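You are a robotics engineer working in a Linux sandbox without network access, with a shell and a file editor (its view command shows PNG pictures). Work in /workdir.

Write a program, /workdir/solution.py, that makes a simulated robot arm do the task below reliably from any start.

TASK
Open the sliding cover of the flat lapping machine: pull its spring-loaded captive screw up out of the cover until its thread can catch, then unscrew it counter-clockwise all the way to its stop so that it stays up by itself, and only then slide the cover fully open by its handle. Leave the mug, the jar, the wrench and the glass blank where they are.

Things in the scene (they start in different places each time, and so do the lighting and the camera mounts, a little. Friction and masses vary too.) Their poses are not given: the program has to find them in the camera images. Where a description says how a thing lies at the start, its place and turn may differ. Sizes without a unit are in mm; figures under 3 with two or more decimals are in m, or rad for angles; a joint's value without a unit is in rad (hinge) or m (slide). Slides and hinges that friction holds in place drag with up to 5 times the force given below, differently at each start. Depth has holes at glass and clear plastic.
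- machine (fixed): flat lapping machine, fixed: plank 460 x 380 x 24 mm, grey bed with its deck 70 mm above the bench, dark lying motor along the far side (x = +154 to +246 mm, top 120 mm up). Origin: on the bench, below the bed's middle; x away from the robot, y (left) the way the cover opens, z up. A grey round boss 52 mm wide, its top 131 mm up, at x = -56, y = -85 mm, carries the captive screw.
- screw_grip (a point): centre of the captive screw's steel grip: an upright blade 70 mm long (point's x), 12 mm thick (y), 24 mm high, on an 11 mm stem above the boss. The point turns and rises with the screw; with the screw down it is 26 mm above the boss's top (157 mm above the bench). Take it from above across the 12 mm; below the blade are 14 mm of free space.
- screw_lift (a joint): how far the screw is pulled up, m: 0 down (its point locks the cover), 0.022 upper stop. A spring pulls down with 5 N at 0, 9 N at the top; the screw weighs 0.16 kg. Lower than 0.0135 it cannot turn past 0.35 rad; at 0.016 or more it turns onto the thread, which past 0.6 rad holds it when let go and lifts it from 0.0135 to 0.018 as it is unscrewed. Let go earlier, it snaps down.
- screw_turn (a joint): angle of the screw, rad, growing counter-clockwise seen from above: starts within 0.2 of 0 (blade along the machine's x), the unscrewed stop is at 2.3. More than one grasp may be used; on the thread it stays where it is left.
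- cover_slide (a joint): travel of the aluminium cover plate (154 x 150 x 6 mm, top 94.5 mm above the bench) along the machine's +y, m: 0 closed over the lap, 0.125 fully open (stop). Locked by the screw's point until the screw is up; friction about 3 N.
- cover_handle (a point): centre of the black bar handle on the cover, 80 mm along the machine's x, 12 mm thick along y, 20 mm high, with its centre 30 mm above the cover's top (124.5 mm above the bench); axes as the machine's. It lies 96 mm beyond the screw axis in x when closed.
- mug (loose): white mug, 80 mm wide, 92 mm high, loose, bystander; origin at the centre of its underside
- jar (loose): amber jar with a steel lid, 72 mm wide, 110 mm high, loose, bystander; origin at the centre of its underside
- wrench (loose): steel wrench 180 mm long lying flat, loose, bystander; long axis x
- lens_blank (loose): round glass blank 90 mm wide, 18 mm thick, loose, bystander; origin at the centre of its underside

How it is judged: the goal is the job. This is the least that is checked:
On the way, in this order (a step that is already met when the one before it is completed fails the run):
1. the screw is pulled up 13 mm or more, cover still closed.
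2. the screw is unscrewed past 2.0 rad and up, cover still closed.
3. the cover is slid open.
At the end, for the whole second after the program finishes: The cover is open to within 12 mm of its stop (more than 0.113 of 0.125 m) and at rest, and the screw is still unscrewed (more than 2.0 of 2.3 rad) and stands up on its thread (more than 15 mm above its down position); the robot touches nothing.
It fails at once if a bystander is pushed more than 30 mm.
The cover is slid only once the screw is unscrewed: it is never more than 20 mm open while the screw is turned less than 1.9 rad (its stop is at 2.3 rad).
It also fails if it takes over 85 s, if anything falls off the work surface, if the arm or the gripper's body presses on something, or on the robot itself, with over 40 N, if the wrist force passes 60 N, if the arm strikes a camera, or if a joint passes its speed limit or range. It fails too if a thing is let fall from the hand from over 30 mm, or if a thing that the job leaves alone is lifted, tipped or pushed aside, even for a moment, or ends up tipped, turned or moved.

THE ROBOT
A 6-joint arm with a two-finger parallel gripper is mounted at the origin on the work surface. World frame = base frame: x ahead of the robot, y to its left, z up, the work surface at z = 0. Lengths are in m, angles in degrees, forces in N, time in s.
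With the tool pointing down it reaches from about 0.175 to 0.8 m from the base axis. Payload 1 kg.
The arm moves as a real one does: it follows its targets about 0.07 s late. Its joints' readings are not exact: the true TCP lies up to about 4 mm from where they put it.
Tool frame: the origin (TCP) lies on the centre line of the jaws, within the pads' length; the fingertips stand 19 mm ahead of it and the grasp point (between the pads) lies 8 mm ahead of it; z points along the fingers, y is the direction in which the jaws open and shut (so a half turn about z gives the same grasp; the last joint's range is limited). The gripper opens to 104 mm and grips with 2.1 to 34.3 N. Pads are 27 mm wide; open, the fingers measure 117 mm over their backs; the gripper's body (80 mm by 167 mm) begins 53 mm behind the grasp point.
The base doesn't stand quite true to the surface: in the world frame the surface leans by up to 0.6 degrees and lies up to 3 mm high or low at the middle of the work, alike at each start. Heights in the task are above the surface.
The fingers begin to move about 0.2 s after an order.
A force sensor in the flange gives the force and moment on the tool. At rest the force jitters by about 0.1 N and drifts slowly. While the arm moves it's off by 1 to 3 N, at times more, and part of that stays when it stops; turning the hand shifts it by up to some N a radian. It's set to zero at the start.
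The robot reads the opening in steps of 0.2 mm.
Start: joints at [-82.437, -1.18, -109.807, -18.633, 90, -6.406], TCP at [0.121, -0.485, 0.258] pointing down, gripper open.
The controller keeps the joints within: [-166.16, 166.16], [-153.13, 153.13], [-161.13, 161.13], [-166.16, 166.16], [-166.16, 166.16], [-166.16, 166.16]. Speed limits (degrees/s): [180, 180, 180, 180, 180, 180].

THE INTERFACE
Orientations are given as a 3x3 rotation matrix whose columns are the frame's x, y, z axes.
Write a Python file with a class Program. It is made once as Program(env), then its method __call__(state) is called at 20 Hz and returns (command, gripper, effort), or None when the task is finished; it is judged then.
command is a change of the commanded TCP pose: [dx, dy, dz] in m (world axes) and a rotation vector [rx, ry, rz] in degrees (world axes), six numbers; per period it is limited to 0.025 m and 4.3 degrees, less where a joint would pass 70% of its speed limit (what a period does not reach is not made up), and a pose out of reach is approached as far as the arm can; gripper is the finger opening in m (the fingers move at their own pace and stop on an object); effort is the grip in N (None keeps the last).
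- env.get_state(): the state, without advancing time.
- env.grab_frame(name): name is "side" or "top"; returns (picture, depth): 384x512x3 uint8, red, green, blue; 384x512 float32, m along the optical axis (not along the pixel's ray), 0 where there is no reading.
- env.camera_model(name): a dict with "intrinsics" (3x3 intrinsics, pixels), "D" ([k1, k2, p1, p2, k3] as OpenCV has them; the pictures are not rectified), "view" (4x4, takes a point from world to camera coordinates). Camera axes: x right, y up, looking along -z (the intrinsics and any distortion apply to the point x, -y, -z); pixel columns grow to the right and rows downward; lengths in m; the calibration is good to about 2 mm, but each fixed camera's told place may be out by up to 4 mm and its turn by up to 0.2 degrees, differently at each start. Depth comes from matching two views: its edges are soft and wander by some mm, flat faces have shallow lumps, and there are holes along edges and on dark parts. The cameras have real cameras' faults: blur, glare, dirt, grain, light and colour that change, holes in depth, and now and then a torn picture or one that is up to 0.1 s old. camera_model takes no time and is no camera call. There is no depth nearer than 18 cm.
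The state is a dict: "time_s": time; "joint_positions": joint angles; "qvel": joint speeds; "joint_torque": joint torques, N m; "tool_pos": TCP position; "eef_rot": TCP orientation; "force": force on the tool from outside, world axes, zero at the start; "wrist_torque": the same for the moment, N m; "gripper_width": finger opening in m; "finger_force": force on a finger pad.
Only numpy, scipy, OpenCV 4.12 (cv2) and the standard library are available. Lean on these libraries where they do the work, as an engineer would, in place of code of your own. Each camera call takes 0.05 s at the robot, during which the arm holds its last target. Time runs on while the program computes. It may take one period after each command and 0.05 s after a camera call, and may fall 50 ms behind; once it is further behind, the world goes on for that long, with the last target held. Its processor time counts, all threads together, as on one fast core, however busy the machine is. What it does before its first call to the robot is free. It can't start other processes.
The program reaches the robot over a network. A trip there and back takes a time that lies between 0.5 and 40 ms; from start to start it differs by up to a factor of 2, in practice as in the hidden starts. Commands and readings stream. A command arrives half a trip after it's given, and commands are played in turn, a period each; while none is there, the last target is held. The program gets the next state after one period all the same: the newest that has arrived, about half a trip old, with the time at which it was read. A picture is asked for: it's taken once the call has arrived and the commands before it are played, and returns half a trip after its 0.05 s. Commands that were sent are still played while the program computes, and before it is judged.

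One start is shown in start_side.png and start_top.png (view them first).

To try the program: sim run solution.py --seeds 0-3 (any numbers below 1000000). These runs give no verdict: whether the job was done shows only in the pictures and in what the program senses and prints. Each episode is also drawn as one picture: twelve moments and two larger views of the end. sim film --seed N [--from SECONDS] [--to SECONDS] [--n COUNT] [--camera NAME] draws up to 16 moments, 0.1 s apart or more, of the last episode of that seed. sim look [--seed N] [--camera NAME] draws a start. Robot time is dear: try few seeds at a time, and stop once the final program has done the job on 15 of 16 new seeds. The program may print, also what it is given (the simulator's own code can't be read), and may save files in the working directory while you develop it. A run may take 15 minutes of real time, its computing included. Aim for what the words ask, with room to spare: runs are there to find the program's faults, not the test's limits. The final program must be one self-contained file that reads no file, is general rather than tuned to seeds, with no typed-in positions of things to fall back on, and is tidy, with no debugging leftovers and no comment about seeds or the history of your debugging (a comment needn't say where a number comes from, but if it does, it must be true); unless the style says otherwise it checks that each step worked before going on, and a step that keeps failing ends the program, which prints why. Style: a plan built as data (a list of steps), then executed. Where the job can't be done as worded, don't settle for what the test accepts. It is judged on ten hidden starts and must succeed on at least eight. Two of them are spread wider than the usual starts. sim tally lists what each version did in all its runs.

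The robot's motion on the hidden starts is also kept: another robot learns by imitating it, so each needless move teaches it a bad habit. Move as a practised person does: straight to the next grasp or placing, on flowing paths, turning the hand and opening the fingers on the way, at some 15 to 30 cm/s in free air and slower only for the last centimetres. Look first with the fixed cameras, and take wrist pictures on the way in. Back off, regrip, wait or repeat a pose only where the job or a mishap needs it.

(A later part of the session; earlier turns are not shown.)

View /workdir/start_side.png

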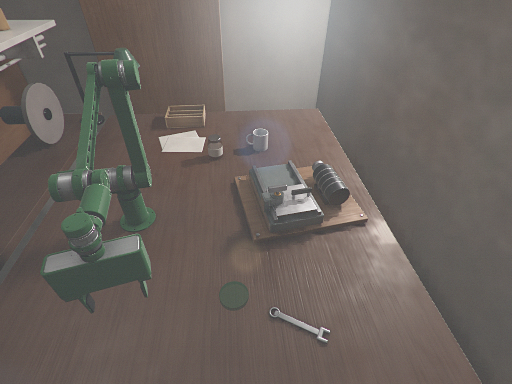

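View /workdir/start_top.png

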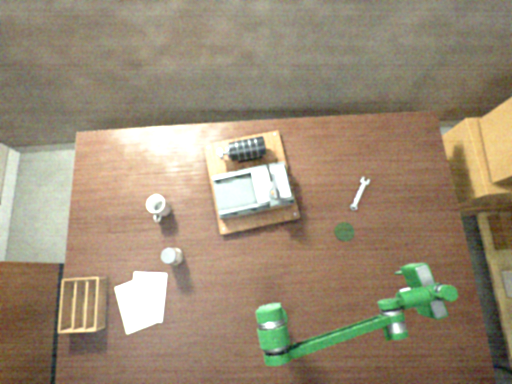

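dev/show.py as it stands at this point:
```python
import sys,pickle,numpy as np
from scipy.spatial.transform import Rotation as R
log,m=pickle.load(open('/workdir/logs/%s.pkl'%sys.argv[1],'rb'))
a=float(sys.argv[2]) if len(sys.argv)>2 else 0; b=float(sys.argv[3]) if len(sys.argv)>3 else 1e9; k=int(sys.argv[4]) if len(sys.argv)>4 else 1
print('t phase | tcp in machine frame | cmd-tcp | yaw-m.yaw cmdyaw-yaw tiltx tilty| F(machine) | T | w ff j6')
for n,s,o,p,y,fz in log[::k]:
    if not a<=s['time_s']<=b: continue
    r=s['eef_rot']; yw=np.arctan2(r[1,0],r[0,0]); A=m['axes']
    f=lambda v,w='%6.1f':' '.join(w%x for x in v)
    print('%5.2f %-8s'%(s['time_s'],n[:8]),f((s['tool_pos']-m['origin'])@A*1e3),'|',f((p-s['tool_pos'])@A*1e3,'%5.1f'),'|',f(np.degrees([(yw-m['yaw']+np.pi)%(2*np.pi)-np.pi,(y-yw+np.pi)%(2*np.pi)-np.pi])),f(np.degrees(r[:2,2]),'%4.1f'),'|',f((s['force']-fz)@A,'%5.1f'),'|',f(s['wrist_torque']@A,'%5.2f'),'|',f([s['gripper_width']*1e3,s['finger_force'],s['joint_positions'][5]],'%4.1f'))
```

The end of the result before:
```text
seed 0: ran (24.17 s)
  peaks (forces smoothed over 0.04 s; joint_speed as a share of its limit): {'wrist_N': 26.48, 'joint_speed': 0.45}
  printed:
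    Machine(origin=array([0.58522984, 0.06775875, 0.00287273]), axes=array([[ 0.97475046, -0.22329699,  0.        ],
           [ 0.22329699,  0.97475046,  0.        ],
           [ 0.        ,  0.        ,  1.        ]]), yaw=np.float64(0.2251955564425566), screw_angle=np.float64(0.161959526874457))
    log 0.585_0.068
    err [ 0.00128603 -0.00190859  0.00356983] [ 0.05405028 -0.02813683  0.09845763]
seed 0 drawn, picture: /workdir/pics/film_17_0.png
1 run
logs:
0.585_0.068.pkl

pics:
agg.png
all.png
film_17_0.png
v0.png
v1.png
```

```bash
cd /workdir; python3 dev/show.py 0.585_0.068 0 5 3;  python3 dev/show.py 0.585_0.068 5 14.5
```

```bash
cd /workdir; python3 dev/show.py 0.585_0.068 14.5 25
```

View /workdir/pics/film_17_0.png

```text
t phase | tcp in machine frame | cmd-tcp | yaw-m.yaw cmdyaw-yaw tiltx tilty| F(machine) | T | w ff j6
 0.00 reach    -577.1 -433.3  251.2 |   0.1   0.1   0.0 |  -89.1    0.0 -0.1  0.6 |   0.0   0.0   0.0 | -0.00 -0.00  0.00 | 103.7  0.0 -6.4
 0.47 reach    -577.1 -433.2  251.4 |   5.7   3.7  -0.1 |  -89.0    1.0 -0.2  0.5 |  -0.8  -0.5  -0.6 | -0.01  0.09  0.00 | 103.7  0.0 -6.4
 0.62 reach    -568.1 -428.5  253.1 |  16.7  12.4  -1.9 |  -87.3    3.1 -0.1  0.2 |  -2.0   0.2  -0.4 | -0.03  0.06 -0.00 | 86.0  0.0 -7.1
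 0.78 reach    -543.8 -413.2  254.1 |  24.9  18.8  -2.9 |  -82.8    4.8 -0.1  0.1 |  -3.3   0.6   1.2 | -0.00  0.08 -0.01 | 49.2  0.0 -8.8
 0.93 reach    -510.0 -390.9  254.3 |  26.1  19.8  -3.1 |  -76.5    5.0 -0.0  0.1 |  -2.8   0.0  -1.4 |  0.01  0.09  0.01 | 44.2  0.0 -11.0
 1.07 reach    -475.0 -367.5  254.4 |  25.9  19.8  -3.1 |  -69.8    5.0 -0.0  0.0 |  -3.6   2.1   0.3 |  0.02  0.13  0.01 | 44.0  0.0 -13.0
 1.23 reach    -440.0 -344.2  254.4 |  25.9  19.8  -3.2 |  -63.2    4.9 -0.0  0.0 |  -4.3   0.7  -0.0 |  0.02  0.17  0.01 | 44.0  0.0 -14.6
 1.38 reach    -405.1 -320.8  254.4 |  25.9  19.8  -3.2 |  -56.5    4.8 -0.0  0.0 |  -5.7   2.2  -1.4 |  0.02  0.21  0.02 | 44.0  0.0 -15.9
 1.52 reach    -370.2 -297.5  254.4 |  25.9  19.8  -3.2 |  -49.9    4.8 -0.0  0.0 |  -7.8   1.3   0.5 |  0.01  0.24  0.02 | 44.0  0.0 -17.0
 1.68 reach    -335.4 -273.7  254.4 |  26.1  19.4  -3.2 |  -43.3    4.7  0.0  0.1 |  -8.6  -0.8   0.3 | -0.00  0.28  0.04 | 44.0  0.0 -17.9
 1.82 reach    -300.9 -249.3  253.3 |  26.5  18.3  -2.0 |  -36.7    4.7 -0.1  0.2 |  -9.2  -0.3   0.3 | -0.02  0.30  0.05 | 44.0  0.0 -18.7
 1.98 reach    -266.0 -225.8  253.3 |  26.4  18.1  -2.1 |  -30.1    4.7 -0.1  0.2 | -10.5  -2.3   0.1 | -0.03  0.33  0.06 | 44.0  0.0 -19.7
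 2.12 reach    -231.2 -202.4  253.4 |  26.6  18.1  -2.2 |  -23.5    4.7 -0.1  0.2 | -12.1  -1.3   0.3 | -0.07  0.38  0.07 | 44.0  0.0 -20.8
 2.27 reach    -196.5 -179.2  253.5 |  26.8  18.2  -2.2 |  -16.9    4.7 -0.1  0.2 | -10.7  -2.2   0.7 | -0.08  0.41  0.09 | 44.0  0.0 -22.2
 2.42 reach    -161.9 -156.1  253.5 |  27.1  18.5  -2.3 |  -10.3    4.7 -0.1  0.2 | -12.6  -3.4  -1.0 | -0.12  0.43  0.10 | 44.0  0.0 -24.0
 2.58 reach    -127.2 -133.0  253.6 |  27.1  18.6  -2.5 |   -3.7    4.7 -0.1  0.2 | -14.1  -4.8   0.5 | -0.15  0.45  0.10 | 44.0  0.0 -26.1
 2.73 reach     -93.0 -109.9  253.1 |  21.4  14.5  -6.8 |    2.7    3.6 -0.1  0.2 | -12.5  -5.0  -1.6 | -0.18  0.43  0.11 | 44.0  0.0 -28.4
 2.88 reach     -67.1  -91.0  246.3 |   9.1   4.7 -15.8 |    7.7    1.3 -0.0  0.2 | -13.1  -6.5   0.4 | -0.14  0.41  0.13 | 44.0  0.0 -30.4
 3.02 reach     -55.8  -84.6  229.7 |  -0.2  -0.4 -23.6 |    9.6   -0.3  0.1  0.2 | -13.9  -7.5   2.1 | -0.20  0.44  0.13 | 44.0  0.0 -31.2
 3.17 reach     -54.7  -84.0  204.7 |  -1.3  -1.0 -22.2 |    9.8   -0.5  0.1  0.2 | -14.3  -6.8  -0.5 | -0.20  0.47  0.12 | 44.0  0.0 -31.3
 3.33 reach     -55.0  -84.2  182.6 |  -1.0  -0.8 -14.0 |    9.8   -0.5 -0.0  0.2 | -13.2  -7.8  -0.3 | -0.21  0.46  0.13 | 44.0  0.0 -31.3
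 3.48 reach     -55.2  -85.3  171.1 |  -0.8   0.3  -6.1 |    9.7   -0.4 -0.0  0.1 | -13.9  -6.3  -0.1 | -0.20  0.46  0.13 | 44.0  0.0 -31.3
 3.62 settle    -55.2  -87.1  169.0 |  -0.8   2.1  -4.0 |    9.4   -0.2  0.1  0.1 | -14.1  -6.7  -0.4 | -0.22  0.47  0.13 | 44.0  0.0 -31.2
 3.77 settle    -55.2  -87.1  168.8 |  -0.8   2.1  -3.8 |    9.4   -0.1  0.1  0.1 | -13.8  -6.5   0.2 | -0.19  0.45  0.12 | 44.0  0.0 -31.2
 3.92 settle    -55.2  -87.2  168.6 |  -0.8   2.2  -3.6 |    9.4   -0.1  0.0  0.0 | -14.1  -6.5  -0.0 | -0.22  0.46  0.13 | 44.0  0.0 -31.2
 4.08 settle    -55.2  -87.1  168.6 |  -1.0   2.6  -4.3 |    9.4   -0.1  0.0  0.1 | -14.1  -6.4   0.2 | -0.20  0.47  0.13 | 44.0  0.0 -31.2
 4.22 settle    -55.5  -86.7  167.3 |  -1.1   3.4  -5.2 |    9.3   -0.0  0.0  0.0 | -13.6  -7.0   0.4 | -0.20  0.46  0.12 | 44.0  0.0 -31.1
 4.38 settle    -56.1  -85.3  165.1 |  -0.7   2.4  -3.6 |    9.3    0.0 -0.0 -0.0 | -14.1  -6.3  -0.0 | -0.22  0.46  0.13 | 44.0  0.0 -30.9
 4.53 settle    -56.0  -84.7  164.8 |  -0.8   1.8  -3.3 |    9.3   -0.0 -0.0 -0.0 | -13.8  -6.4   0.2 | -0.21  0.47  0.11 | 44.0  0.0 -30.9
 4.67 settle    -56.1  -84.8  164.8 |  -0.8   1.9  -3.3 |    9.3   -0.0 -0.0 -0.0 | -13.9  -6.7  -0.1 | -0.21  0.47  0.12 | 44.0  0.0 -30.9
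 4.83 grip      -56.1  -85.0  164.8 |  -0.7   2.2  -3.3 |    9.3   -0.0 -0.0 -0.0 |  -0.3   0.1  -0.2 | -0.22  0.46  0.13 | 44.0  0.0 -30.9
 4.97 grip      -56.1  -85.0  164.8 |  -0.7   2.2  -3.3 |    9.3    0.0 -0.0 -0.1 |  -0.3  -0.1  -0.3 | -0.22  0.47  0.12 | 37.8  0.0 -30.9
t phase | tcp in machine frame | cmd-tcp | yaw-m.yaw cmdyaw-yaw tiltx tilty| F(machine) | T | w ff j6
 5.03 grip      -56.1  -85.0  164.8 |  -0.7   2.2  -3.3 |    9.3    0.0 -0.0 -0.0 |  -0.3   0.2  -0.2 | -0.22  0.46  0.12 | 26.3  0.0 -30.9
 5.08 grip      -56.0  -83.8  164.6 |  -0.9   1.1  -3.2 |    9.0    0.2 -0.1  0.3 |  -6.6   4.7   3.6 |  0.98  1.69  0.14 | 12.9  3.8 -30.6
 5.12 grip      -56.0  -83.1  164.6 |  -1.1   0.4  -3.2 |    9.2    0.1 -0.1 -0.3 |  -5.0   0.8   2.6 | -0.18  1.17  0.05 | 11.9 30.0 -30.5
 5.17 grip      -56.0  -83.3  164.6 |  -1.3   0.7  -3.1 |    9.1    0.1 -0.1  0.1 |  -7.2   2.3   5.8 |  0.47  1.58  0.12 | 11.9 30.0 -30.6
 5.22 grip      -56.0  -83.3  164.6 |  -1.4   0.6  -3.2 |    9.2    0.1 -0.1  0.0 |  -5.6   1.3   5.0 |  0.19  1.41  0.12 | 11.9 30.0 -30.6
 5.28 grip      -56.0  -83.1  164.6 |  -1.5   0.5  -3.2 |    9.2    0.0 -0.1 -0.2 |  -4.6   0.5   4.0 |  0.06  1.13  0.06 | 11.9 30.0 -30.6
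 5.33 grip      -56.0  -83.2  164.6 |  -1.6   0.6  -3.2 |    9.2    0.0 -0.1 -0.1 |  -4.2   0.8   3.6 |  0.04  1.11  0.06 | 11.9 30.0 -30.6
 5.38 grip      -56.1  -83.3  164.6 |  -1.6   0.7  -3.2 |    9.2    0.1 -0.0  0.1 |  -3.7   2.1   3.9 |  0.24  1.03  0.09 | 11.9 30.0 -30.7
 5.42 grip      -56.1  -83.2  164.6 |  -1.6   0.7  -3.2 |    9.3    0.0 -0.0  0.0 |  -2.8   0.6   2.7 | -0.04  0.83  0.06 | 11.9 30.0 -30.7
 5.47 grip      -56.1  -83.2  164.6 |  -1.6   0.7  -3.2 |    9.3   -0.0 -0.0 -0.0 |  -2.1   0.3   2.4 | -0.07  0.68  0.05 | 11.9 30.0 -30.7
 5.53 grip      -56.1  -83.3  164.6 |  -1.6   0.7  -3.2 |    9.3   -0.0  0.0  0.0 |  -1.3   0.3   1.9 | -0.01  0.52  0.05 | 11.9 30.0 -30.7
 5.58 grip      -56.1  -83.2  164.6 |  -1.6   0.7  -3.2 |    9.3   -0.1  0.0 -0.0 |  -0.6  -0.0   1.0 | -0.15  0.43  0.06 | 11.9 30.0 -30.8
 5.62 grip      -56.2  -83.2  164.6 |  -1.5   0.7  -3.2 |    9.3   -0.1  0.0  0.0 |  -0.3   0.6   1.1 | -0.05  0.34  0.06 | 11.9 30.0 -30.8
 5.67 grip      -56.2  -83.2  164.7 |  -1.5   0.7  -3.2 |    9.4   -0.1  0.0  0.0 |   0.6   0.2   0.8 | -0.08  0.24  0.06 | 11.9 30.0 -30.8
 5.72 grip      -56.2  -83.3  164.7 |  -1.5   0.7  -3.2 |    9.4   -0.1  0.0  0.1 |   0.9   0.4   0.5 | -0.03  0.15  0.06 | 11.9 30.0 -30.8
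 5.78 grip      -56.2  -83.3  164.7 |  -1.5   0.7  -3.2 |    9.4   -0.1  0.0  0.1 |   1.4   0.7   0.3 |  0.00  0.05  0.07 | 11.9 30.0 -30.8
 5.83 grip      -56.2  -83.3  164.7 |  -1.5   0.8  -3.2 |    9.4   -0.1  0.0  0.1 |   1.7   0.9  -0.4 |  0.03 -0.02  0.06 | 11.9 30.0 -30.8
 5.88 grip      -56.2  -83.3  164.7 |  -1.4   0.8  -3.2 |    9.4   -0.1  0.0  0.1 |   2.1   0.9  -0.5 |  0.04 -0.10  0.06 | 11.9 30.0 -30.8
 5.92 grip      -56.2  -83.3  164.7 |  -1.4   0.8  -3.2 |    9.4   -0.1  0.0  0.1 |   2.6   1.2  -0.8 |  0.07 -0.16  0.07 | 11.9 30.0 -30.8
 5.97 pull      -56.2  -83.3  164.7 |  -1.3   0.8  -1.8 |    9.4   -0.1  0.0  0.1 |   2.7   1.4  -1.0 |  0.10 -0.22  0.06 | 11.9 30.0 -30.8
 6.03 pull      -56.3  -83.3  164.7 |  -1.2   0.8  -0.3 |    9.4   -0.1  0.0  0.2 |   5.4   0.8  -3.2 | -0.03 -0.74  0.07 | 11.9 30.0 -30.8
 6.08 pull      -56.4  -83.3  164.8 |  -0.8   0.8   1.1 |    9.3   -0.1  0.0  0.2 |  10.9  -0.9  -7.4 | -0.41 -1.88  0.07 | 11.9 30.0 -30.8
 6.12 pull      -56.4  -83.3  165.7 |  -0.5   0.8   1.7 |    9.3   -0.1 -0.0  0.2 |  11.0  -0.7  -7.5 | -0.40 -1.89  0.06 | 11.9 30.0 -30.8
 6.17 pull      -56.3  -83.3  166.8 |  -0.3   0.8   2.1 |    9.3   -0.1 -0.1  0.2 |  10.4  -0.8  -7.1 | -0.38 -1.83  0.06 | 11.9 30.0 -30.8
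 6.22 pull      -56.3  -83.3  167.9 |  -0.1   0.8   2.5 |    9.3   -0.1 -0.1  0.2 |   9.9  -1.1  -8.0 | -0.36 -1.80  0.06 | 11.9 30.0 -30.8
 6.28 pull      -56.2  -83.4  169.1 |   0.1   0.8   2.8 |    9.3   -0.1 -0.2  0.2 |   9.7  -0.3  -8.1 | -0.35 -1.75  0.07 | 11.9 30.0 -30.8
 6.33 pull      -56.2  -83.4  170.3 |   0.3   0.8   3.2 |    9.3   -0.1 -0.2  0.2 |   9.3  -0.5  -7.8 | -0.32 -1.73  0.06 | 11.9 30.0 -30.8
 6.38 pull      -56.1  -83.4  171.4 |   0.5   0.8   3.5 |    9.3   -0.1 -0.3  0.2 |  10.0  -0.2  -8.9 | -0.31 -1.69  0.06 | 11.9 30.0 -30.8
 6.42 pull      -56.1  -83.4  172.6 |   0.7   0.8   3.8 |    9.3   -0.1 -0.3  0.2 |   8.8  -0.1  -9.2 | -0.30 -1.65  0.07 | 11.9 30.0 -30.8
 6.47 pull      -56.1  -83.4  173.8 |   0.9   0.8   4.1 |    9.3   -0.1 -0.4  0.2 |   8.8   0.4  -8.7 | -0.28 -1.63  0.08 | 11.9 30.0 -30.8
 6.53 pull      -56.0  -83.4  175.0 |   1.0   0.8   4.3 |    9.3   -0.0 -0.4  0.2 |   8.4  -0.3  -9.5 | -0.28 -1.62  0.08 | 11.9 30.0 -30.8
 6.58 pull      -56.0  -83.4  176.2 |   1.2   0.8   4.3 |    9.3   -0.0 -0.4  0.3 |   8.2   0.2  -9.5 | -0.25 -1.58  0.08 | 11.9 30.0 -30.8
 6.62 pull      -56.0  -83.4  177.4 |   1.4   0.9   4.2 |    9.3   -0.0 -0.5  0.3 |   8.0   0.4  -9.4 | -0.24 -1.56  0.07 | 11.9 30.0 -30.8
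 6.67 pull      -55.9  -83.5  178.3 |   1.5   0.9   4.0 |    9.3   -0.0 -0.5  0.3 |   8.3   0.5  -9.5 | -0.23 -1.53  0.09 | 11.9 30.0 -30.8
 6.72 pull      -55.9  -83.5  179.2 |   1.7   0.9   4.0 |    9.3   -0.0 -0.6  0.3 |   8.4   0.4  -9.7 | -0.22 -1.50  0.09 | 11.9 30.0 -30.8
 6.78 pull      -55.9  -83.5  179.9 |   1.9   0.9   3.9 |    9.3   -0.0 -0.6  0.3 |   7.5   0.3 -10.1 | -0.23 -1.45  0.10 | 11.9 30.0 -30.8
 6.83 pull      -55.8  -83.5  180.4 |   2.0   0.9   3.9 |    9.3   -0.0 -0.6  0.3 |   7.6   0.4 -10.1 | -0.24 -1.41  0.10 | 11.9 30.0 -30.8
 6.88 pull      -55.8  -83.5  180.9 |   2.1   0.9   4.0 |    9.3   -0.0 -0.7  0.3 |   7.0   0.4 -10.1 | -0.24 -1.37  0.10 | 11.9 30.0 -30.8
 6.92 pull      -55.8  -83.5  181.3 |   2.3   1.0   4.0 |    9.3   -0.0 -0.7  0.3 |   6.6   0.9 -10.1 | -0.24 -1.33  0.10 | 11.9 30.0 -30.8
 6.97 pull      -55.8  -83.5  181.6 |   2.4   1.0   4.1 |    9.3   -0.0 -0.7  0.3 |   6.5   0.6 -10.1 | -0.24 -1.29  0.10 | 11.9 30.0 -30.8
 7.03 pull      -55.7  -83.5  181.9 |   2.5   1.0   4.1 |    9.3   -0.0 -0.8  0.2 |   6.4   0.4 -10.6 | -0.24 -1.25  0.12 | 11.9 30.0 -30.8
 7.08 pull      -55.7  -83.5  182.1 |   2.7   1.0   4.3 |    9.3    0.0 -0.8  0.2 |   6.1   0.5 -10.3 | -0.24 -1.19  0.09 | 11.9 30.0 -30.7
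 7.12 pull      -55.7  -83.5  182.3 |   2.8   1.0   4.3 |    9.3    0.0 -0.8  0.2 |   5.6   0.5 -10.2 | -0.22 -1.15  0.10 | 11.9 30.0 -30.7
 7.17 pull      -55.7  -83.5  182.5 |   2.9   1.0   4.4 |    9.3    0.0 -0.9  0.2 |   5.5   0.9 -10.5 | -0.22 -1.12  0.10 | 11.9 30.0 -30.7
 7.22 pull      -55.7  -83.5  182.6 |   3.0   1.0   4.5 |    9.3    0.0 -0.9  0.2 |   5.4   0.8 -10.4 | -0.22 -1.08  0.10 | 11.9 30.0 -30.7
 7.28 pull      -55.7  -83.5  182.8 |   3.1   1.1   4.6 |    9.3    0.0 -0.9  0.2 |   5.4   0.7 -10.8 | -0.22 -1.05  0.10 | 11.9 30.0 -30.7
 7.33 pull      -55.6  -83.5  182.9 |   3.2   1.1   4.6 |    9.3    0.0 -0.9  0.2 |   5.3   0.6 -10.5 | -0.23 -1.02  0.10 | 11.9 30.0 -30.7
 7.38 pull      -55.6  -83.5  183.0 |   3.3   1.1   4.7 |    9.3    0.0 -0.9  0.2 |   5.3   0.5 -10.6 | -0.22 -0.98  0.09 | 11.9 30.0 -30.7
 7.42 pull      -55.6  -83.5  183.1 |   3.3   1.1   4.8 |    9.3    0.0 -1.0  0.2 |   4.5   0.6 -10.8 | -0.23 -0.95  0.10 | 11.9 30.0 -30.7
 7.47 pull      -55.6  -83.5  183.3 |   3.4   1.1   4.7 |    9.3    0.0 -1.0  0.2 |   3.8   1.0 -10.9 | -0.15 -0.77  0.10 | 11.9 30.0 -30.7
 7.53 pull      -55.5  -83.5  183.8 |   3.3   1.1   4.2 |    9.3    0.0 -1.0  0.2 |   2.1   1.6 -10.8 | -0.04 -0.41  0.10 | 11.9 30.0 -30.7
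 7.58 pull      -55.5  -83.4  184.4 |   3.3   1.1   3.6 |    9.3    0.0 -1.0  0.1 |   0.3   2.1 -11.0 |  0.08 -0.05  0.10 | 11.9 30.0 -30.7
 7.62 pull      -55.5  -83.4  184.8 |   3.3   1.1   3.1 |    9.3    0.0 -1.0  0.1 |  -1.6   2.5 -11.4 |  0.16  0.29  0.09 | 11.9 30.0 -30.7
 7.67 pull      -55.4  -83.4  185.2 |   3.2   1.2   2.5 |    9.3    0.0 -1.0  0.0 |  -3.2   2.8 -10.9 |  0.23  0.59  0.09 | 11.9 30.0 -30.7
 7.72 pull      -55.4  -83.4  185.5 |   3.0   1.2   2.0 |    9.3    0.0 -1.0  0.0 |  -4.4   3.0 -11.1 |  0.30  0.82  0.10 | 11.9 30.0 -30.6
 7.78 pull      -55.4  -83.4  185.8 |   2.9   1.3   1.5 |    9.3    0.0 -0.9 -0.0 |  -5.3   3.3 -11.0 |  0.37  1.07  0.09 | 11.9 30.0 -30.6
 7.83 pull      -55.4  -83.4  185.9 |   2.8   1.4   1.1 |    9.3   -0.0 -0.9 -0.0 |  -5.9   3.4 -11.2 |  0.40  1.19  0.08 | 11.9 30.0 -30.6
 7.88 pull      -55.4  -83.4  186.0 |   2.6   1.5   0.8 |    9.3   -0.0 -0.9 -0.0 |  -6.4   3.6 -11.3 |  0.42  1.30  0.09 | 11.9 30.0 -30.6
 7.92 pull      -55.4  -83.4  186.0 |   2.4   1.5   0.5 |    9.3   -0.0 -0.9 -0.0 |  -7.1   3.7 -10.9 |  0.46  1.44  0.08 | 11.9 30.0 -30.6
 7.97 turn      -55.4  -83.4  186.0 |   2.2   1.6   0.5 |    9.3    0.0 -0.9 -0.1 |  -8.0   3.7 -11.2 |  0.50  1.57  0.08 | 11.9 30.0 -30.6
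 8.03 turn      -55.4  -83.4  186.0 |   2.0   1.7   0.5 |    9.3    0.2 -0.9 -0.1 |  -7.9   3.6 -11.1 |  0.52  1.59  0.08 | 11.9 30.0 -30.6
 8.07 turn      -55.4  -83.4  186.1 |   1.9   1.8   0.4 |    9.3    0.5 -0.9 -0.1 |  -7.2   3.9 -11.2 |  0.48  1.54  0.08 | 11.9 30.0 -30.6
 8.12 turn      -55.4  -83.4  186.3 |   1.7   1.9   0.2 |    9.4    1.1 -0.8 -0.1 |  -7.3   3.6 -11.0 |  0.46  1.47  0.06 | 11.9 30.0 -30.7
 8.18 turn      -55.4  -83.3  186.5 |   1.6   2.0   0.0 |    9.7    1.9 -0.8 -0.1 |  -6.9   3.5 -11.0 |  0.43  1.41  0.06 | 11.9 30.0 -31.1
 8.22 turn      -55.5  -83.3  186.7 |   1.4   2.0  -0.2 |   10.4    2.7 -0.7 -0.1 |  -6.7   3.0 -10.6 |  0.40  1.35  0.06 | 11.9 30.0 -31.7
 8.28 turn      -55.5  -83.3  186.8 |   1.4   2.1  -0.3 |   11.3    3.6 -0.7 -0.1 |  -5.3   2.3 -11.8 |  0.32  1.17  0.06 | 11.9 30.0 -32.7
 8.32 turn      -55.5  -83.3  186.8 |   1.3   2.1  -0.3 |   12.7    4.4 -0.7 -0.1 |  -4.9   0.3 -12.0 |  0.22  0.98  0.06 | 11.9 30.0 -34.0
 8.38 turn      -55.5  -83.3  186.8 |   1.2   2.1  -0.3 |   14.4    5.1 -0.7 -0.1 |  -4.5   0.3 -13.3 |  0.18  0.86  0.06 | 11.9 30.0 -35.7
 8.43 turn      -55.5  -83.4  186.8 |   1.2   2.1  -0.3 |   16.4    5.5 -0.7 -0.1 |  -3.7   0.0 -12.9 |  0.12  0.75  0.06 | 11.9 30.0 -37.8
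 8.47 turn      -55.6  -83.4  186.8 |   1.1   2.1  -0.3 |   18.7    5.8 -0.6 -0.1 |  -3.7  -0.5 -13.1 |  0.07  0.67  0.07 | 11.9 30.0 -40.1
 8.53 turn      -55.6  -83.4  186.9 |   1.1   2.1  -0.3 |   21.2    5.9 -0.6 -0.1 |  -3.0  -0.2 -14.3 |  0.03  0.61  0.07 | 11.9 30.0 -42.5
 8.57 turn      -55.6  -83.4  186.8 |   1.0   2.1  -0.3 |   23.7    5.9 -0.6 -0.1 |  -2.5  -2.0 -14.8 | -0.01  0.55  0.09 | 11.9 30.0 -45.0
 8.62 turn      -55.6  -83.4  186.9 |   1.0   2.0  -0.3 |   26.2    5.9 -0.6 -0.1 |  -2.5  -3.4 -14.8 | -0.05  0.51  0.08 | 11.9 30.0 -47.6
 8.68 turn      -55.6  -83.4  186.9 |   0.9   2.0  -0.3 |   28.7    5.9 -0.6 -0.1 |  -1.8  -3.3 -14.9 | -0.05  0.46  0.07 | 11.9 30.0 -50.1
< truncated lines 109-118 >
...11 | 11.9 30.0 -75.6
 9.22 turn      -55.5  -83.7  186.9 |   0.9   0.8  -0.4 |   56.7    5.9 -0.5 -0.0 |   2.0  -7.7 -17.3 | -0.20 -0.05  0.12 | 11.9 30.0 -78.1
 9.28 turn      -55.4  -83.7  186.9 |   1.0   0.7  -0.4 |   59.3    5.8 -0.5 -0.0 |   3.3  -7.8 -16.2 | -0.20 -0.12  0.12 | 11.9 30.0 -80.7
 9.32 turn      -55.4  -83.7  186.9 |   1.1   0.5  -0.4 |   61.8    5.8 -0.5  0.0 |   4.2  -8.1 -17.1 | -0.20 -0.18  0.11 | 11.9 30.0 -83.2
 9.38 turn      -55.4  -83.8  186.9 |   1.2   0.3  -0.4 |   64.4    5.8 -0.5  0.0 |   4.3  -8.6 -17.0 | -0.21 -0.25  0.13 | 11.9 30.0 -85.8
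 9.43 turn      -55.4  -83.8  186.9 |   1.3   0.1  -0.4 |   66.9    5.8 -0.5  0.0 |   5.0  -8.6 -16.5 | -0.22 -0.30  0.13 | 11.9 30.0 -88.4
 9.47 turn      -55.4  -83.8  186.9 |   1.4  -0.1  -0.4 |   69.5    5.8 -0.5  0.1 |   5.8  -9.6 -17.3 | -0.25 -0.40  0.12 | 11.9 30.0 -90.9
 9.53 turn      -55.4  -83.8  186.9 |   1.6  -0.4  -0.4 |   72.0    5.8 -0.5  0.1 |   6.4  -9.1 -18.3 | -0.24 -0.46  0.12 | 11.9 30.0 -93.5
 9.57 turn      -55.4  -83.9  186.9 |   1.7  -0.6  -0.4 |   74.6    5.8 -0.5  0.1 |   6.5  -9.4 -17.0 | -0.17 -0.34  0.13 | 11.9 30.0 -96.0
 9.62 turn      -55.3  -83.9  186.9 |   1.9  -0.8  -0.4 |   77.1    5.8 -0.5  0.1 |   7.3  -9.4 -15.2 | -0.12 -0.25  0.11 | 11.9 30.0 -98.6
 9.68 turn      -55.3  -83.9  186.9 |   2.0  -1.0  -0.3 |   79.7    5.8 -0.5  0.1 |   5.5  -9.7 -14.2 | -0.01 -0.02  0.13 | 11.9 30.0 -101.1
 9.72 turn      -55.2  -83.9  186.9 |   2.0  -1.2  -0.3 |   82.2    5.8 -0.5  0.2 |   3.9  -8.4 -14.8 |  0.11  0.27  0.13 | 11.9 30.0 -103.7
 9.78 turn      -55.2  -84.0  186.8 |   2.0  -1.4  -0.3 |   84.8    5.8 -0.5  0.2 |   3.4  -8.0 -13.3 |  0.21  0.49  0.12 | 11.9 30.0 -106.3
 9.82 turn      -55.1  -84.0  186.8 |   2.1  -1.5  -0.3 |   87.3    5.7 -0.5  0.2 |   3.6  -7.9 -12.9 |  0.29  0.65  0.13 | 11.9 30.0 -108.8
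 9.88 turn      -55.1  -84.0  186.8 |   2.1  -1.7  -0.3 |   89.9    5.7 -0.5  0.2 |   2.6  -7.4 -12.3 |  0.33  0.74  0.13 | 11.9 30.0 -111.4
 9.93 turn      -55.0  -84.0  186.8 |   2.1  -1.9  -0.3 |   92.4    5.7 -0.6  0.2 |   3.0  -7.3 -12.5 |  0.39  0.83  0.12 | 11.9 30.0 -113.9
 9.97 turn      -55.0  -84.0  186.8 |   2.1  -2.0  -0.3 |   95.0    5.7 -0.6  0.2 |   1.8  -6.7 -11.9 |  0.44  0.91  0.13 | 11.9 30.0 -116.5
10.03 turn      -55.0  -84.0  186.8 |   2.2  -2.1  -0.3 |   97.5    5.7 -0.6  0.3 |   3.0  -6.0 -12.8 |  0.49  0.99  0.13 | 11.9 30.0 -119.0
10.07 turn      -54.9  -84.1  186.8 |   2.2  -2.3  -0.3 |  100.1    5.7 -0.6  0.3 |   3.1  -6.3 -11.2 |  0.53  1.04  0.12 | 11.9 30.0 -121.6
10.12 turn      -54.9  -84.1  186.8 |   2.3  -2.4  -0.3 |  102.6    5.7 -0.6  0.3 |   3.6  -6.4 -11.5 |  0.57  1.11  0.12 | 11.9 30.0 -124.1
10.18 turn      -54.9  -84.1  186.8 |   2.3  -2.6  -0.3 |  105.2    5.7 -0.6  0.3 |   3.1  -6.2 -10.6 |  0.60  1.19  0.12 | 11.9 30.0 -126.7
10.22 turn      -54.8  -84.1  186.7 |   2.3  -2.7  -0.2 |  107.7    5.7 -0.6  0.3 |   2.6  -5.8 -10.3 |  0.63  1.20  0.12 | 11.9 30.0 -129.2
10.28 turn      -54.8  -84.1  186.6 |   2.4  -2.9  -0.1 |  110.2    5.6 -0.6  0.3 |   3.0  -7.0 -10.5 |  0.66  1.21  0.11 | 11.9 30.0 -131.8
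10.32 turn      -54.8  -84.1  186.6 |   2.4  -3.0  -0.0 |  112.8    5.5 -0.6  0.3 |   4.5  -6.4 -10.4 |  0.69  1.22  0.12 | 11.9 30.0 -134.3
10.38 turn      -54.7  -84.1  186.5 |   2.5  -3.2   0.1 |  115.3    5.1 -0.7  0.4 |   4.4  -6.4 -10.8 |  0.73  1.25  0.11 | 11.9 30.0 -136.8
10.43 turn      -54.7  -84.1  186.4 |   2.6  -3.3   0.2 |  117.7    4.6 -0.7  0.4 |   5.0  -5.9 -10.3 |  0.76  1.27  0.10 | 11.9 30.0 -139.3
10.47 turn      -54.7  -84.1  186.2 |   2.7  -3.4   0.3 |  119.9    3.8 -0.7  0.4 |   5.3  -5.7 -10.1 |  0.78  1.31  0.11 | 11.9 30.0 -141.5
10.53 turn      -54.6  -84.1  186.1 |   2.8  -3.6   0.4 |  121.8    3.0 -0.7  0.4 |   4.7  -5.7 -10.0 |  0.80  1.36  0.11 | 11.9 30.0 -143.4
10.57 turn      -54.6  -84.1  185.9 |   2.9  -3.7   0.6 |  123.4    2.1 -0.7  0.4 |   4.7  -5.4  -9.9 |  0.84  1.40  0.11 | 11.9 30.0 -145.0
10.62 turn      -54.6  -84.1  185.8 |   2.9  -3.8   0.7 |  124.6    1.3 -0.8  0.4 |   5.1  -5.4 -10.0 |  0.86  1.44  0.11 | 11.9 30.0 -146.2
10.68 turn      -54.5  -84.1  185.7 |   3.0  -3.9   0.9 |  125.4    0.6 -0.8  0.4 |   4.8  -5.0  -9.6 |  0.89  1.48  0.12 | 11.9 30.0 -147.0
10.72 turn      -54.5  -84.1  185.5 |   3.1  -4.0   1.0 |  125.9    0.1 -0.8  0.4 |   4.5  -4.9 -10.0 |  0.93  1.53  0.11 | 11.9 30.0 -147.5
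10.78 turn      -54.5  -84.1  185.4 |   3.2  -4.1   1.1 |  126.2   -0.1 -0.9  0.5 |   4.0  -4.4  -9.9 |  0.95  1.58  0.09 | 11.9 30.0 -147.7
10.82 creep     -54.5  -84.2  185.3 |   3.3  -4.2   1.3 |  126.3    0.2 -0.9  0.5 |   3.8  -4.5 -10.0 |  0.97  1.63  0.11 | 11.9 30.0 -147.9
10.88 creep     -54.5  -84.2  185.1 |   3.3  -4.3   1.4 |  126.4    0.6 -0.9  0.5 |   3.7  -4.1  -9.9 |  1.00  1.66  0.11 | 11.9 30.0 -148.0
10.93 creep     -54.5  -84.2  185.0 |   3.4  -4.4   1.5 |  126.7    0.7 -0.9  0.5 |   3.6  -4.2 -10.4 |  1.02  1.70  0.11 | 11.9 30.0 -148.3
10.97 creep     -54.4  -84.2  184.9 |   3.5  -4.5   1.6 |  127.1    0.7 -0.9  0.5 |   3.6  -4.2 -10.1 |  1.03  1.72  0.11 | 11.9 30.0 -148.7
11.03 creep     -54.4  -84.2  184.8 |   3.5  -4.5   1.7 |  127.6    0.8 -0.9  0.5 |   3.5  -3.9  -9.9 |  1.06  1.76  0.10 | 11.9 30.0 -149.2
11.07 creep     -54.4  -84.2  184.7 |   3.6  -4.6   1.8 |  128.0    0.8 -1.0  0.5 |   3.1  -3.4 -10.5 |  1.08  1.79  0.11 | 11.9 30.0 -149.6
11.12 creep     -54.4  -84.2  184.6 |   3.6  -4.7   1.9 |  128.5    0.8 -1.0  0.5 |   2.9  -3.7 -10.1 |  1.10  1.82  0.10 | 11.9 30.0 -150.1
11.18 creep     -54.4  -84.2  184.6 |   3.6  -4.7   2.0 |  129.0    0.7 -1.0  0.5 |   2.5  -3.2 -10.4 |  1.11  1.84  0.10 | 11.9 30.0 -150.6
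11.22 creep     -54.4  -84.2  184.5 |   3.7  -4.8   2.0 |  129.4    0.7 -1.0  0.5 |   3.2  -3.1 -10.0 |  1.12  1.86  0.09 | 11.9 30.0 -151.0
11.28 creep     -54.4  -84.2  184.4 |   3.7  -4.8   2.1 |  129.9    0.7 -1.0  0.5 |   2.4  -2.9  -9.9 |  1.14  1.88  0.10 | 11.9 30.0 -151.5
11.32 creep     -54.3  -84.2  184.4 |   3.7  -4.9   2.2 |  130.4    0.7 -1.0  0.5 |   2.3  -3.0 -10.1 |  1.15  1.90  0.11 | 11.9 30.0 -151.9
11.38 creep     -54.3  -84.2  184.3 |   3.8  -4.9   2.2 |  130.8    0.7 -1.0  0.5 |   2.7  -3.2 -10.1 |  1.17  1.91  0.10 | 11.9 30.0 -152.4
11.43 creep     -54.3  -84.2  184.2 |   3.8  -5.0   2.3 |  131.3    0.7 -1.1  0.5 |   3.0  -3.2 -10.5 |  1.16  1.93  0.10 | 11.9 30.0 -152.9
11.47 creep     -54.3  -84.2  184.2 |   3.9  -5.0   2.3 |  131.7    0.7 -1.1  0.5 |   3.0  -2.7 -10.8 |  1.19  1.95  0.10 | 11.9 30.0 -153.3
11.53 creep     -54.3  -84.2  184.1 |   3.9  -5.1   2.4 |  132.2    0.7 -1.1  0.5 |   2.7  -2.6 -10.2 |  1.21  1.97  0.11 | 11.9 30.0 -153.8
11.57 creep     -54.3  -84.2  184.0 |   4.0  -5.1   2.5 |  132.6    0.8 -1.1  0.6 |   2.9  -2.4  -9.8 |  1.23  1.99  0.00 | 11.9 30.0 -154.2
11.62 creep     -54.3  -84.2  184.0 |   4.0  -5.1   2.5 |  133.0    0.9 -1.1  0.6 |   2.5  -2.2  -9.4 |  1.24  1.98 -0.14 | 11.9 30.0 -154.6
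11.68 creep     -54.2  -84.3  184.0 |   4.0  -5.2   2.5 |  133.3    1.0 -1.1  0.6 |   2.5  -2.5  -9.6 |  1.27  1.98 -0.28 | 11.9 30.0 -154.9
11.72 creep     -54.2  -84.3  183.9 |   4.0  -5.2   2.6 |  133.7    0.6 -1.1  0.6 |   2.9  -2.1  -9.4 |  1.28  1.97 -0.39 | 11.9 30.0 -155.3
11.78 creep     -54.2  -84.3  183.9 |   4.0  -5.2   2.6 |  134.0    0.3 -1.1  0.6 |   2.9  -1.8  -9.6 |  1.30  1.99 -0.48 | 11.9 30.1 -155.7
11.82 creep     -54.2  -84.3  183.9 |   4.1  -5.2   2.7 |  134.2    0.1 -1.1  0.6 |   2.8  -1.6  -9.6 |  1.33  2.00 -0.50 | 11.9 30.1 -155.8
11.88 creep     -54.2  -84.3  183.8 |   4.1  -5.3   2.7 |  134.2    0.1 -1.1  0.6 |   2.5  -1.7 -10.0 |  1.34  2.01 -0.53 | 11.9 30.1 -155.8
11.93 creep     -54.2  -84.3  183.8 |   4.1  -5.3   2.8 |  134.2    0.1 -1.1  0.6 |   2.4  -1.5  -9.8 |  1.35  2.02 -0.52 | 11.9 30.1 -155.8
11.97 creep     -54.2  -84.3  183.7 |   4.2  -5.3   2.8 |  134.2    0.1 -1.1  0.6 |   2.6  -1.7 -10.0 |  1.36  2.04 -0.53 | 11.9 30.1 -155.9
12.03 lower     -54.2  -84.3  183.7 |   4.2  -5.3   2.6 |  134.2    0.1 -1.1  0.6 |   2.3  -1.5 -10.1 |  1.36  2.05 -0.52 | 11.9 30.1 -155.9
12.07 lower     -54.2  -84.3  183.6 |   4.2  -5.3   2.3 |  134.2    0.1 -1.2  0.7 |   2.4  -1.1  -9.8 |  1.36  2.08 -0.52 | 11.9 30.1 -155.9
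12.12 lower     -54.2  -84.3  183.4 |   4.3  -5.3   2.2 |  134.2    0.1 -1.2  0.7 |   2.6  -1.6  -9.7 |  1.36  2.04 -0.53 | 11.9 30.1 -155.9
12.18 lower     -54.1  -84.3  183.2 |   4.3  -5.4   2.2 |  134.2    0.1 -1.2  0.7 |   2.5  -1.6  -9.9 |  1.35  2.02 -0.52 | 11.9 30.1 -155.9
12.22 lower     -54.1  -84.3  182.9 |   4.3  -5.4   2.1 |  134.2    0.1 -1.2  0.7 |   2.4  -1.1  -9.6 |  1.34  2.01 -0.53 | 11.9 30.1 -155.9
12.28 lower     -54.1  -84.3  182.6 |   4.3  -5.4   2.1 |  134.2    0.1 -1.2  0.7 |   1.8  -1.0  -9.7 |  1.38  2.12 -0.54 | 11.9 30.1 -155.9
12.32 lower     -54.1  -84.3  182.5 |   4.3  -5.4   2.0 |  134.2    0.1 -1.2  0.7 |   0.7  -0.4  -8.7 |  1.48  2.34 -0.53 | 11.9 30.1 -155.9
12.38 lower     -54.0  -84.3  182.4 |   4.2  -5.4   1.8 |  134.2    0.1 -1.2  0.7 |  -0.4   0.0  -8.1 |  1.57  2.56 -0.53 | 11.9 30.1 -155.9
12.43 lower     -54.0  -84.4  182.3 |   4.2  -5.3   1.5 |  134.2    0.1 -1.2  0.7 |  -1.3   0.4  -7.4 |  1.64  2.76 -0.53 | 11.9 30.1 -155.9
12.47 lower     -54.0  -84.4  182.2 |   4.1  -5.3   1.3 |  134.2    0.1 -1.2  0.7 |  -2.6   0.7  -6.1 |  1.74  2.98 -0.53 | 11.9 30.1 -155.9
12.53 lower     -54.0  -84.4  182.2 |   4.1  -5.3   1.0 |  134.2    0.1 -1.2  0.7 |  -3.5   1.0  -5.8 |  1.80  3.18 -0.54 | 11.9 30.1 -155.9
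12.57 lower     -53.9  -84.4  182.1 |   3.9  -5.3   0.8 |  134.2    0.1 -1.2  0.7 |  -4.3   1.3  -5.0 |  1.89  3.38 -0.54 | 11.9 30.1 -155.9
12.62 lower     -53.9  -84.4  182.1 |   3.8  -5.2   0.5 |  134.2    0.1 -1.2  0.7 |  -5.2   1.5  -4.8 |  1.96  3.55 -0.54 | 11.9 30.1 -155.9
12.68 lower     -53.9  -84.4  182.1 |   3.7  -5.2   0.3 |  134.2    0.1 -1.2  0.7 |  -5.9   1.8  -4.2 |  2.01  3.70 -0.52 | 11.9 30.1 -155.9
12.72 lower     -53.9  -84.4  182.0 |   3.5  -5.1   0.0 |  134.2    0.1 -1.2  0.7 |  -6.5   2.2  -3.0 |  2.08  3.82 -0.52 | 11.9 30.1 -155.9
12.78 lower     -53.9  -84.4  182.0 |   3.3  -5.1  -0.2 |  134.2    0.1 -1.2  0.7 |  -7.2   2.3  -2.2 |  2.13  3.95 -0.53 | 11.9 30.1 -155.9
12.82 lower     -53.8  -84.4  181.9 |   3.1  -5.0  -0.5 |  134.2    0.1 -1.1  0.6 |  -7.2   2.3  -1.4 |  2.15  4.01 -0.52 | 11.9 30.1 -155.9
12.88 lower     -53.8  -84.4  181.9 |   2.9  -4.9  -0.7 |  134.2    0.1 -1.1  0.6 |  -8.0   2.7  -0.1 |  2.18  4.12 -0.51 | 11.9 30.1 -155.9
12.93 release   -53.8  -84.4  181.8 |   2.9  -4.9  -0.7 |  134.3    0.0 -1.0  0.6 |  -8.2   2.4   0.6 |  2.21  4.19 -0.51 | 11.9 30.1 -155.9
12.97 release   -53.8  -84.4  181.8 |   2.9  -4.9  -0.6 |  134.3    0.0 -1.0  0.6 |  -8.7   2.6   1.5 |  2.26  4.31 -0.50 | 11.9 30.1 -155.9
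13.03 release   -53.8  -84.4  181.7 |   2.9  -4.9  -0.6 |  134.3    0.0 -1.0  0.6 |  -9.0   2.4   1.6 |  2.27  4.35 -0.51 | 11.9 30.1 -155.9
13.07 release   -53.8  -84.4  181.7 |   2.9  -4.9  -0.6 |  134.3    0.0 -1.0  0.6 |  -8.8   2.5   1.4 |  2.26  4.35 -0.51 | 11.9 30.1 -155.9
13.12 release   -53.8  -84.4  181.7 |   2.9  -4.9  -0.6 |  134.3    0.0 -1.0  0.6 |  -8.9   2.5   1.7 |  2.27  4.36 -0.51 | 11.9 30.1 -155.9
13.18 release   -49.6  -91.2  187.9 |  -1.4   1.9  -6.8 |  134.6   -0.3  0.4 -0.6 |  12.8 -13.1   2.8 | -0.76  0.07  0.15 | 18.3  0.0 -156.4
13.22 release   -47.5  -95.4  192.3 |  -3.4   6.1 -11.2 |  134.4   -0.1  1.1 -0.7 |  13.0 -13.1   1.4 | -0.67 -0.02  0.14 | 29.7  0.0 -156.5
13.28 release   -47.6  -94.8  192.0 |  -3.4   5.4 -10.8 |  134.3    0.0  1.0 -0.4 |  12.9 -11.0  -1.1 | -0.52  0.03  0.14 | 39.0  0.0 -156.4
13.32 release   -47.6  -94.9  192.0 |  -3.3   5.5 -10.8 |  134.3    0.0  1.0 -0.5 |  12.8 -12.5   0.3 | -0.63  0.05  0.14 | 42.2  0.0 -156.4
13.38 release   -47.7  -94.3  191.5 |  -3.2   5.0 -10.3 |  134.3    0.0  0.9 -0.3 |  13.2 -11.8   0.0 | -0.62  0.04  0.14 | 43.4  0.0 -156.4
13.43 release   -48.1  -94.0  190.4 |  -2.8   4.6  -9.3 |  134.3    0.0  0.8 -0.2 |  13.2 -11.6   0.7 | -0.61  0.04  0.13 | 43.8  0.0 -156.4
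13.47 release   -48.6  -93.7  189.2 |  -2.4   4.4  -8.1 |  134.2    0.1  0.6 -0.2 |  12.6 -11.7   0.4 | -0.60  0.05  0.14 | 44.0  0.0 -156.4
13.53 release   -49.0  -93.6  188.1 |  -1.9   4.2  -7.0 |  134.2    0.1  0.5 -0.1 |  13.0 -11.7   0.3 | -0.61  0.04  0.15 | 44.0  0.0 -156.4
13.57 release   -49.4  -93.5  187.3 |  -1.5   4.2  -6.1 |  134.2    0.1  0.4 -0.1 |  13.2 -12.3  -0.1 | -0.62  0.04  0.15 | 44.0  0.0 -156.3
13.62 release   -49.7  -93.5  186.6 |  -1.2   4.1  -5.5 |  134.2    0.1  0.3 -0.1 |  12.9 -12.3  -0.1 | -0.63  0.04  0.16 | 44.0  0.0 -156.3
13.68 release   -50.0  -93.5  186.1 |  -0.9   4.2  -5.0 |  134.2    0.1  0.2 -0.1 |  13.2 -12.1   0.3 | -0.62  0.03  0.16 | 44.0  0.0 -156.3
13.72 reach2    -50.2  -93.6  185.7 |  -0.7   4.3  -4.4 |  134.1    0.2  0.2 -0.0 |  12.7 -12.1   0.1 | -0.62  0.02  0.15 | 44.0  0.0 -156.3
13.78 reach2    -50.4  -93.8  185.4 |  -0.5   4.4  -3.3 |  134.1    0.2  0.2 -0.1 |  13.2 -12.2   0.4 | -0.62  0.03  0.16 | 44.0  0.0 -156.3
13.82 reach2    -50.5  -93.7  185.3 |  -0.4   4.3  -1.0 |  134.1    0.2  0.1 -0.0 |  13.1 -12.1   0.4 | -0.62  0.03  0.16 | 44.0  0.0 -156.3
13.88 reach2    -50.9  -93.4  184.9 |  -0.1   4.0   3.1 |  134.1    0.2 -0.0  0.0 |  13.1 -11.6   0.4 | -0.61  0.01  0.17 | 44.0  0.0 -156.3
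13.93 reach2    -51.9  -93.0  184.7 |   0.9   3.7   8.2 |  134.1    0.2 -0.3  0.1 |  12.6 -12.6  -0.4 | -0.62  0.05  0.16 | 44.0  0.0 -156.3
13.97 reach2    -52.2  -92.8  187.1 |   1.2   3.4  11.5 |  134.1    0.2 -0.4  0.1 |  11.9 -11.8   0.8 | -0.62  0.05  0.16 | 44.0  0.0 -156.3
14.03 reach2    -51.8  -92.7  192.0 |   0.9   3.3  12.3 |  134.1    0.2 -0.3  0.1 |  12.0 -12.3  -0.7 | -0.61  0.04  0.15 | 44.0  0.0 -156.3
14.07 reach2    -51.3  -92.6  198.2 |   0.4   3.2  11.1 |  134.2    0.1 -0.2  0.0 |  13.5 -11.6   0.7 | -0.62  0.03  0.15 | 44.0  0.0 -156.3
14.12 reach2    -50.8  -92.5  204.6 |  -0.1   3.1   8.4 |  134.2    0.1 -0.1  0.0 |  13.1 -11.6   0.0 | -0.62  0.01  0.15 | 44.0  0.0 -156.3
14.18 reach2    -50.5  -92.4  210.2 |  -0.2   3.1   4.9 |  134.2   -0.2 -0.0  0.0 |  12.8 -11.3   0.3 | -0.62  0.02  0.15 | 44.0  0.0 -156.3
14.22 reach2    -50.3  -92.3  214.7 |  -0.1   2.9   1.3 |  134.2   -0.7  0.1  0.0 |  13.3 -11.5  -0.0 | -0.60  0.04  0.14 | 44.0  0.0 -156.3
14.28 reach2    -50.0  -92.1  217.7 |   0.4   2.8  -1.5 |  134.0   -1.6  0.1  0.0 |  12.9 -12.5   0.0 | -0.62  0.03  0.16 | 44.0  0.0 -156.1
14.32 reach2    -49.6  -91.9  219.0 |   1.2   2.6  -2.9 |  133.6   -2.8  0.1  0.0 |  13.0 -11.9  -0.2 | -0.61  0.03  0.17 | 44.0  0.0 -155.6
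14.38 reach2    -49.2  -91.7  219.7 |   2.4   2.4  -3.6 |  132.6   -4.1  0.1 -0.0 |  12.4 -12.8   0.0 | -0.62  0.07  0.16 | 44.0  0.0 -154.6
14.43 reach2    -48.1  -91.6  220.5 |   3.4   2.2  -4.4 |  131.1   -5.5  0.1 -0.0 |  11.9 -12.2  -0.6 | -0.63  0.06  0.16 | 44.0  0.0 -153.1
14.47 reach2    -46.7  -91.5  220.7 |   4.3   2.2  -4.6 |  129.1   -6.7  0.2 -0.0 |  11.9 -12.3   0.1 | -0.63  0.08  0.17 | 44.0  0.0 -150.9
```

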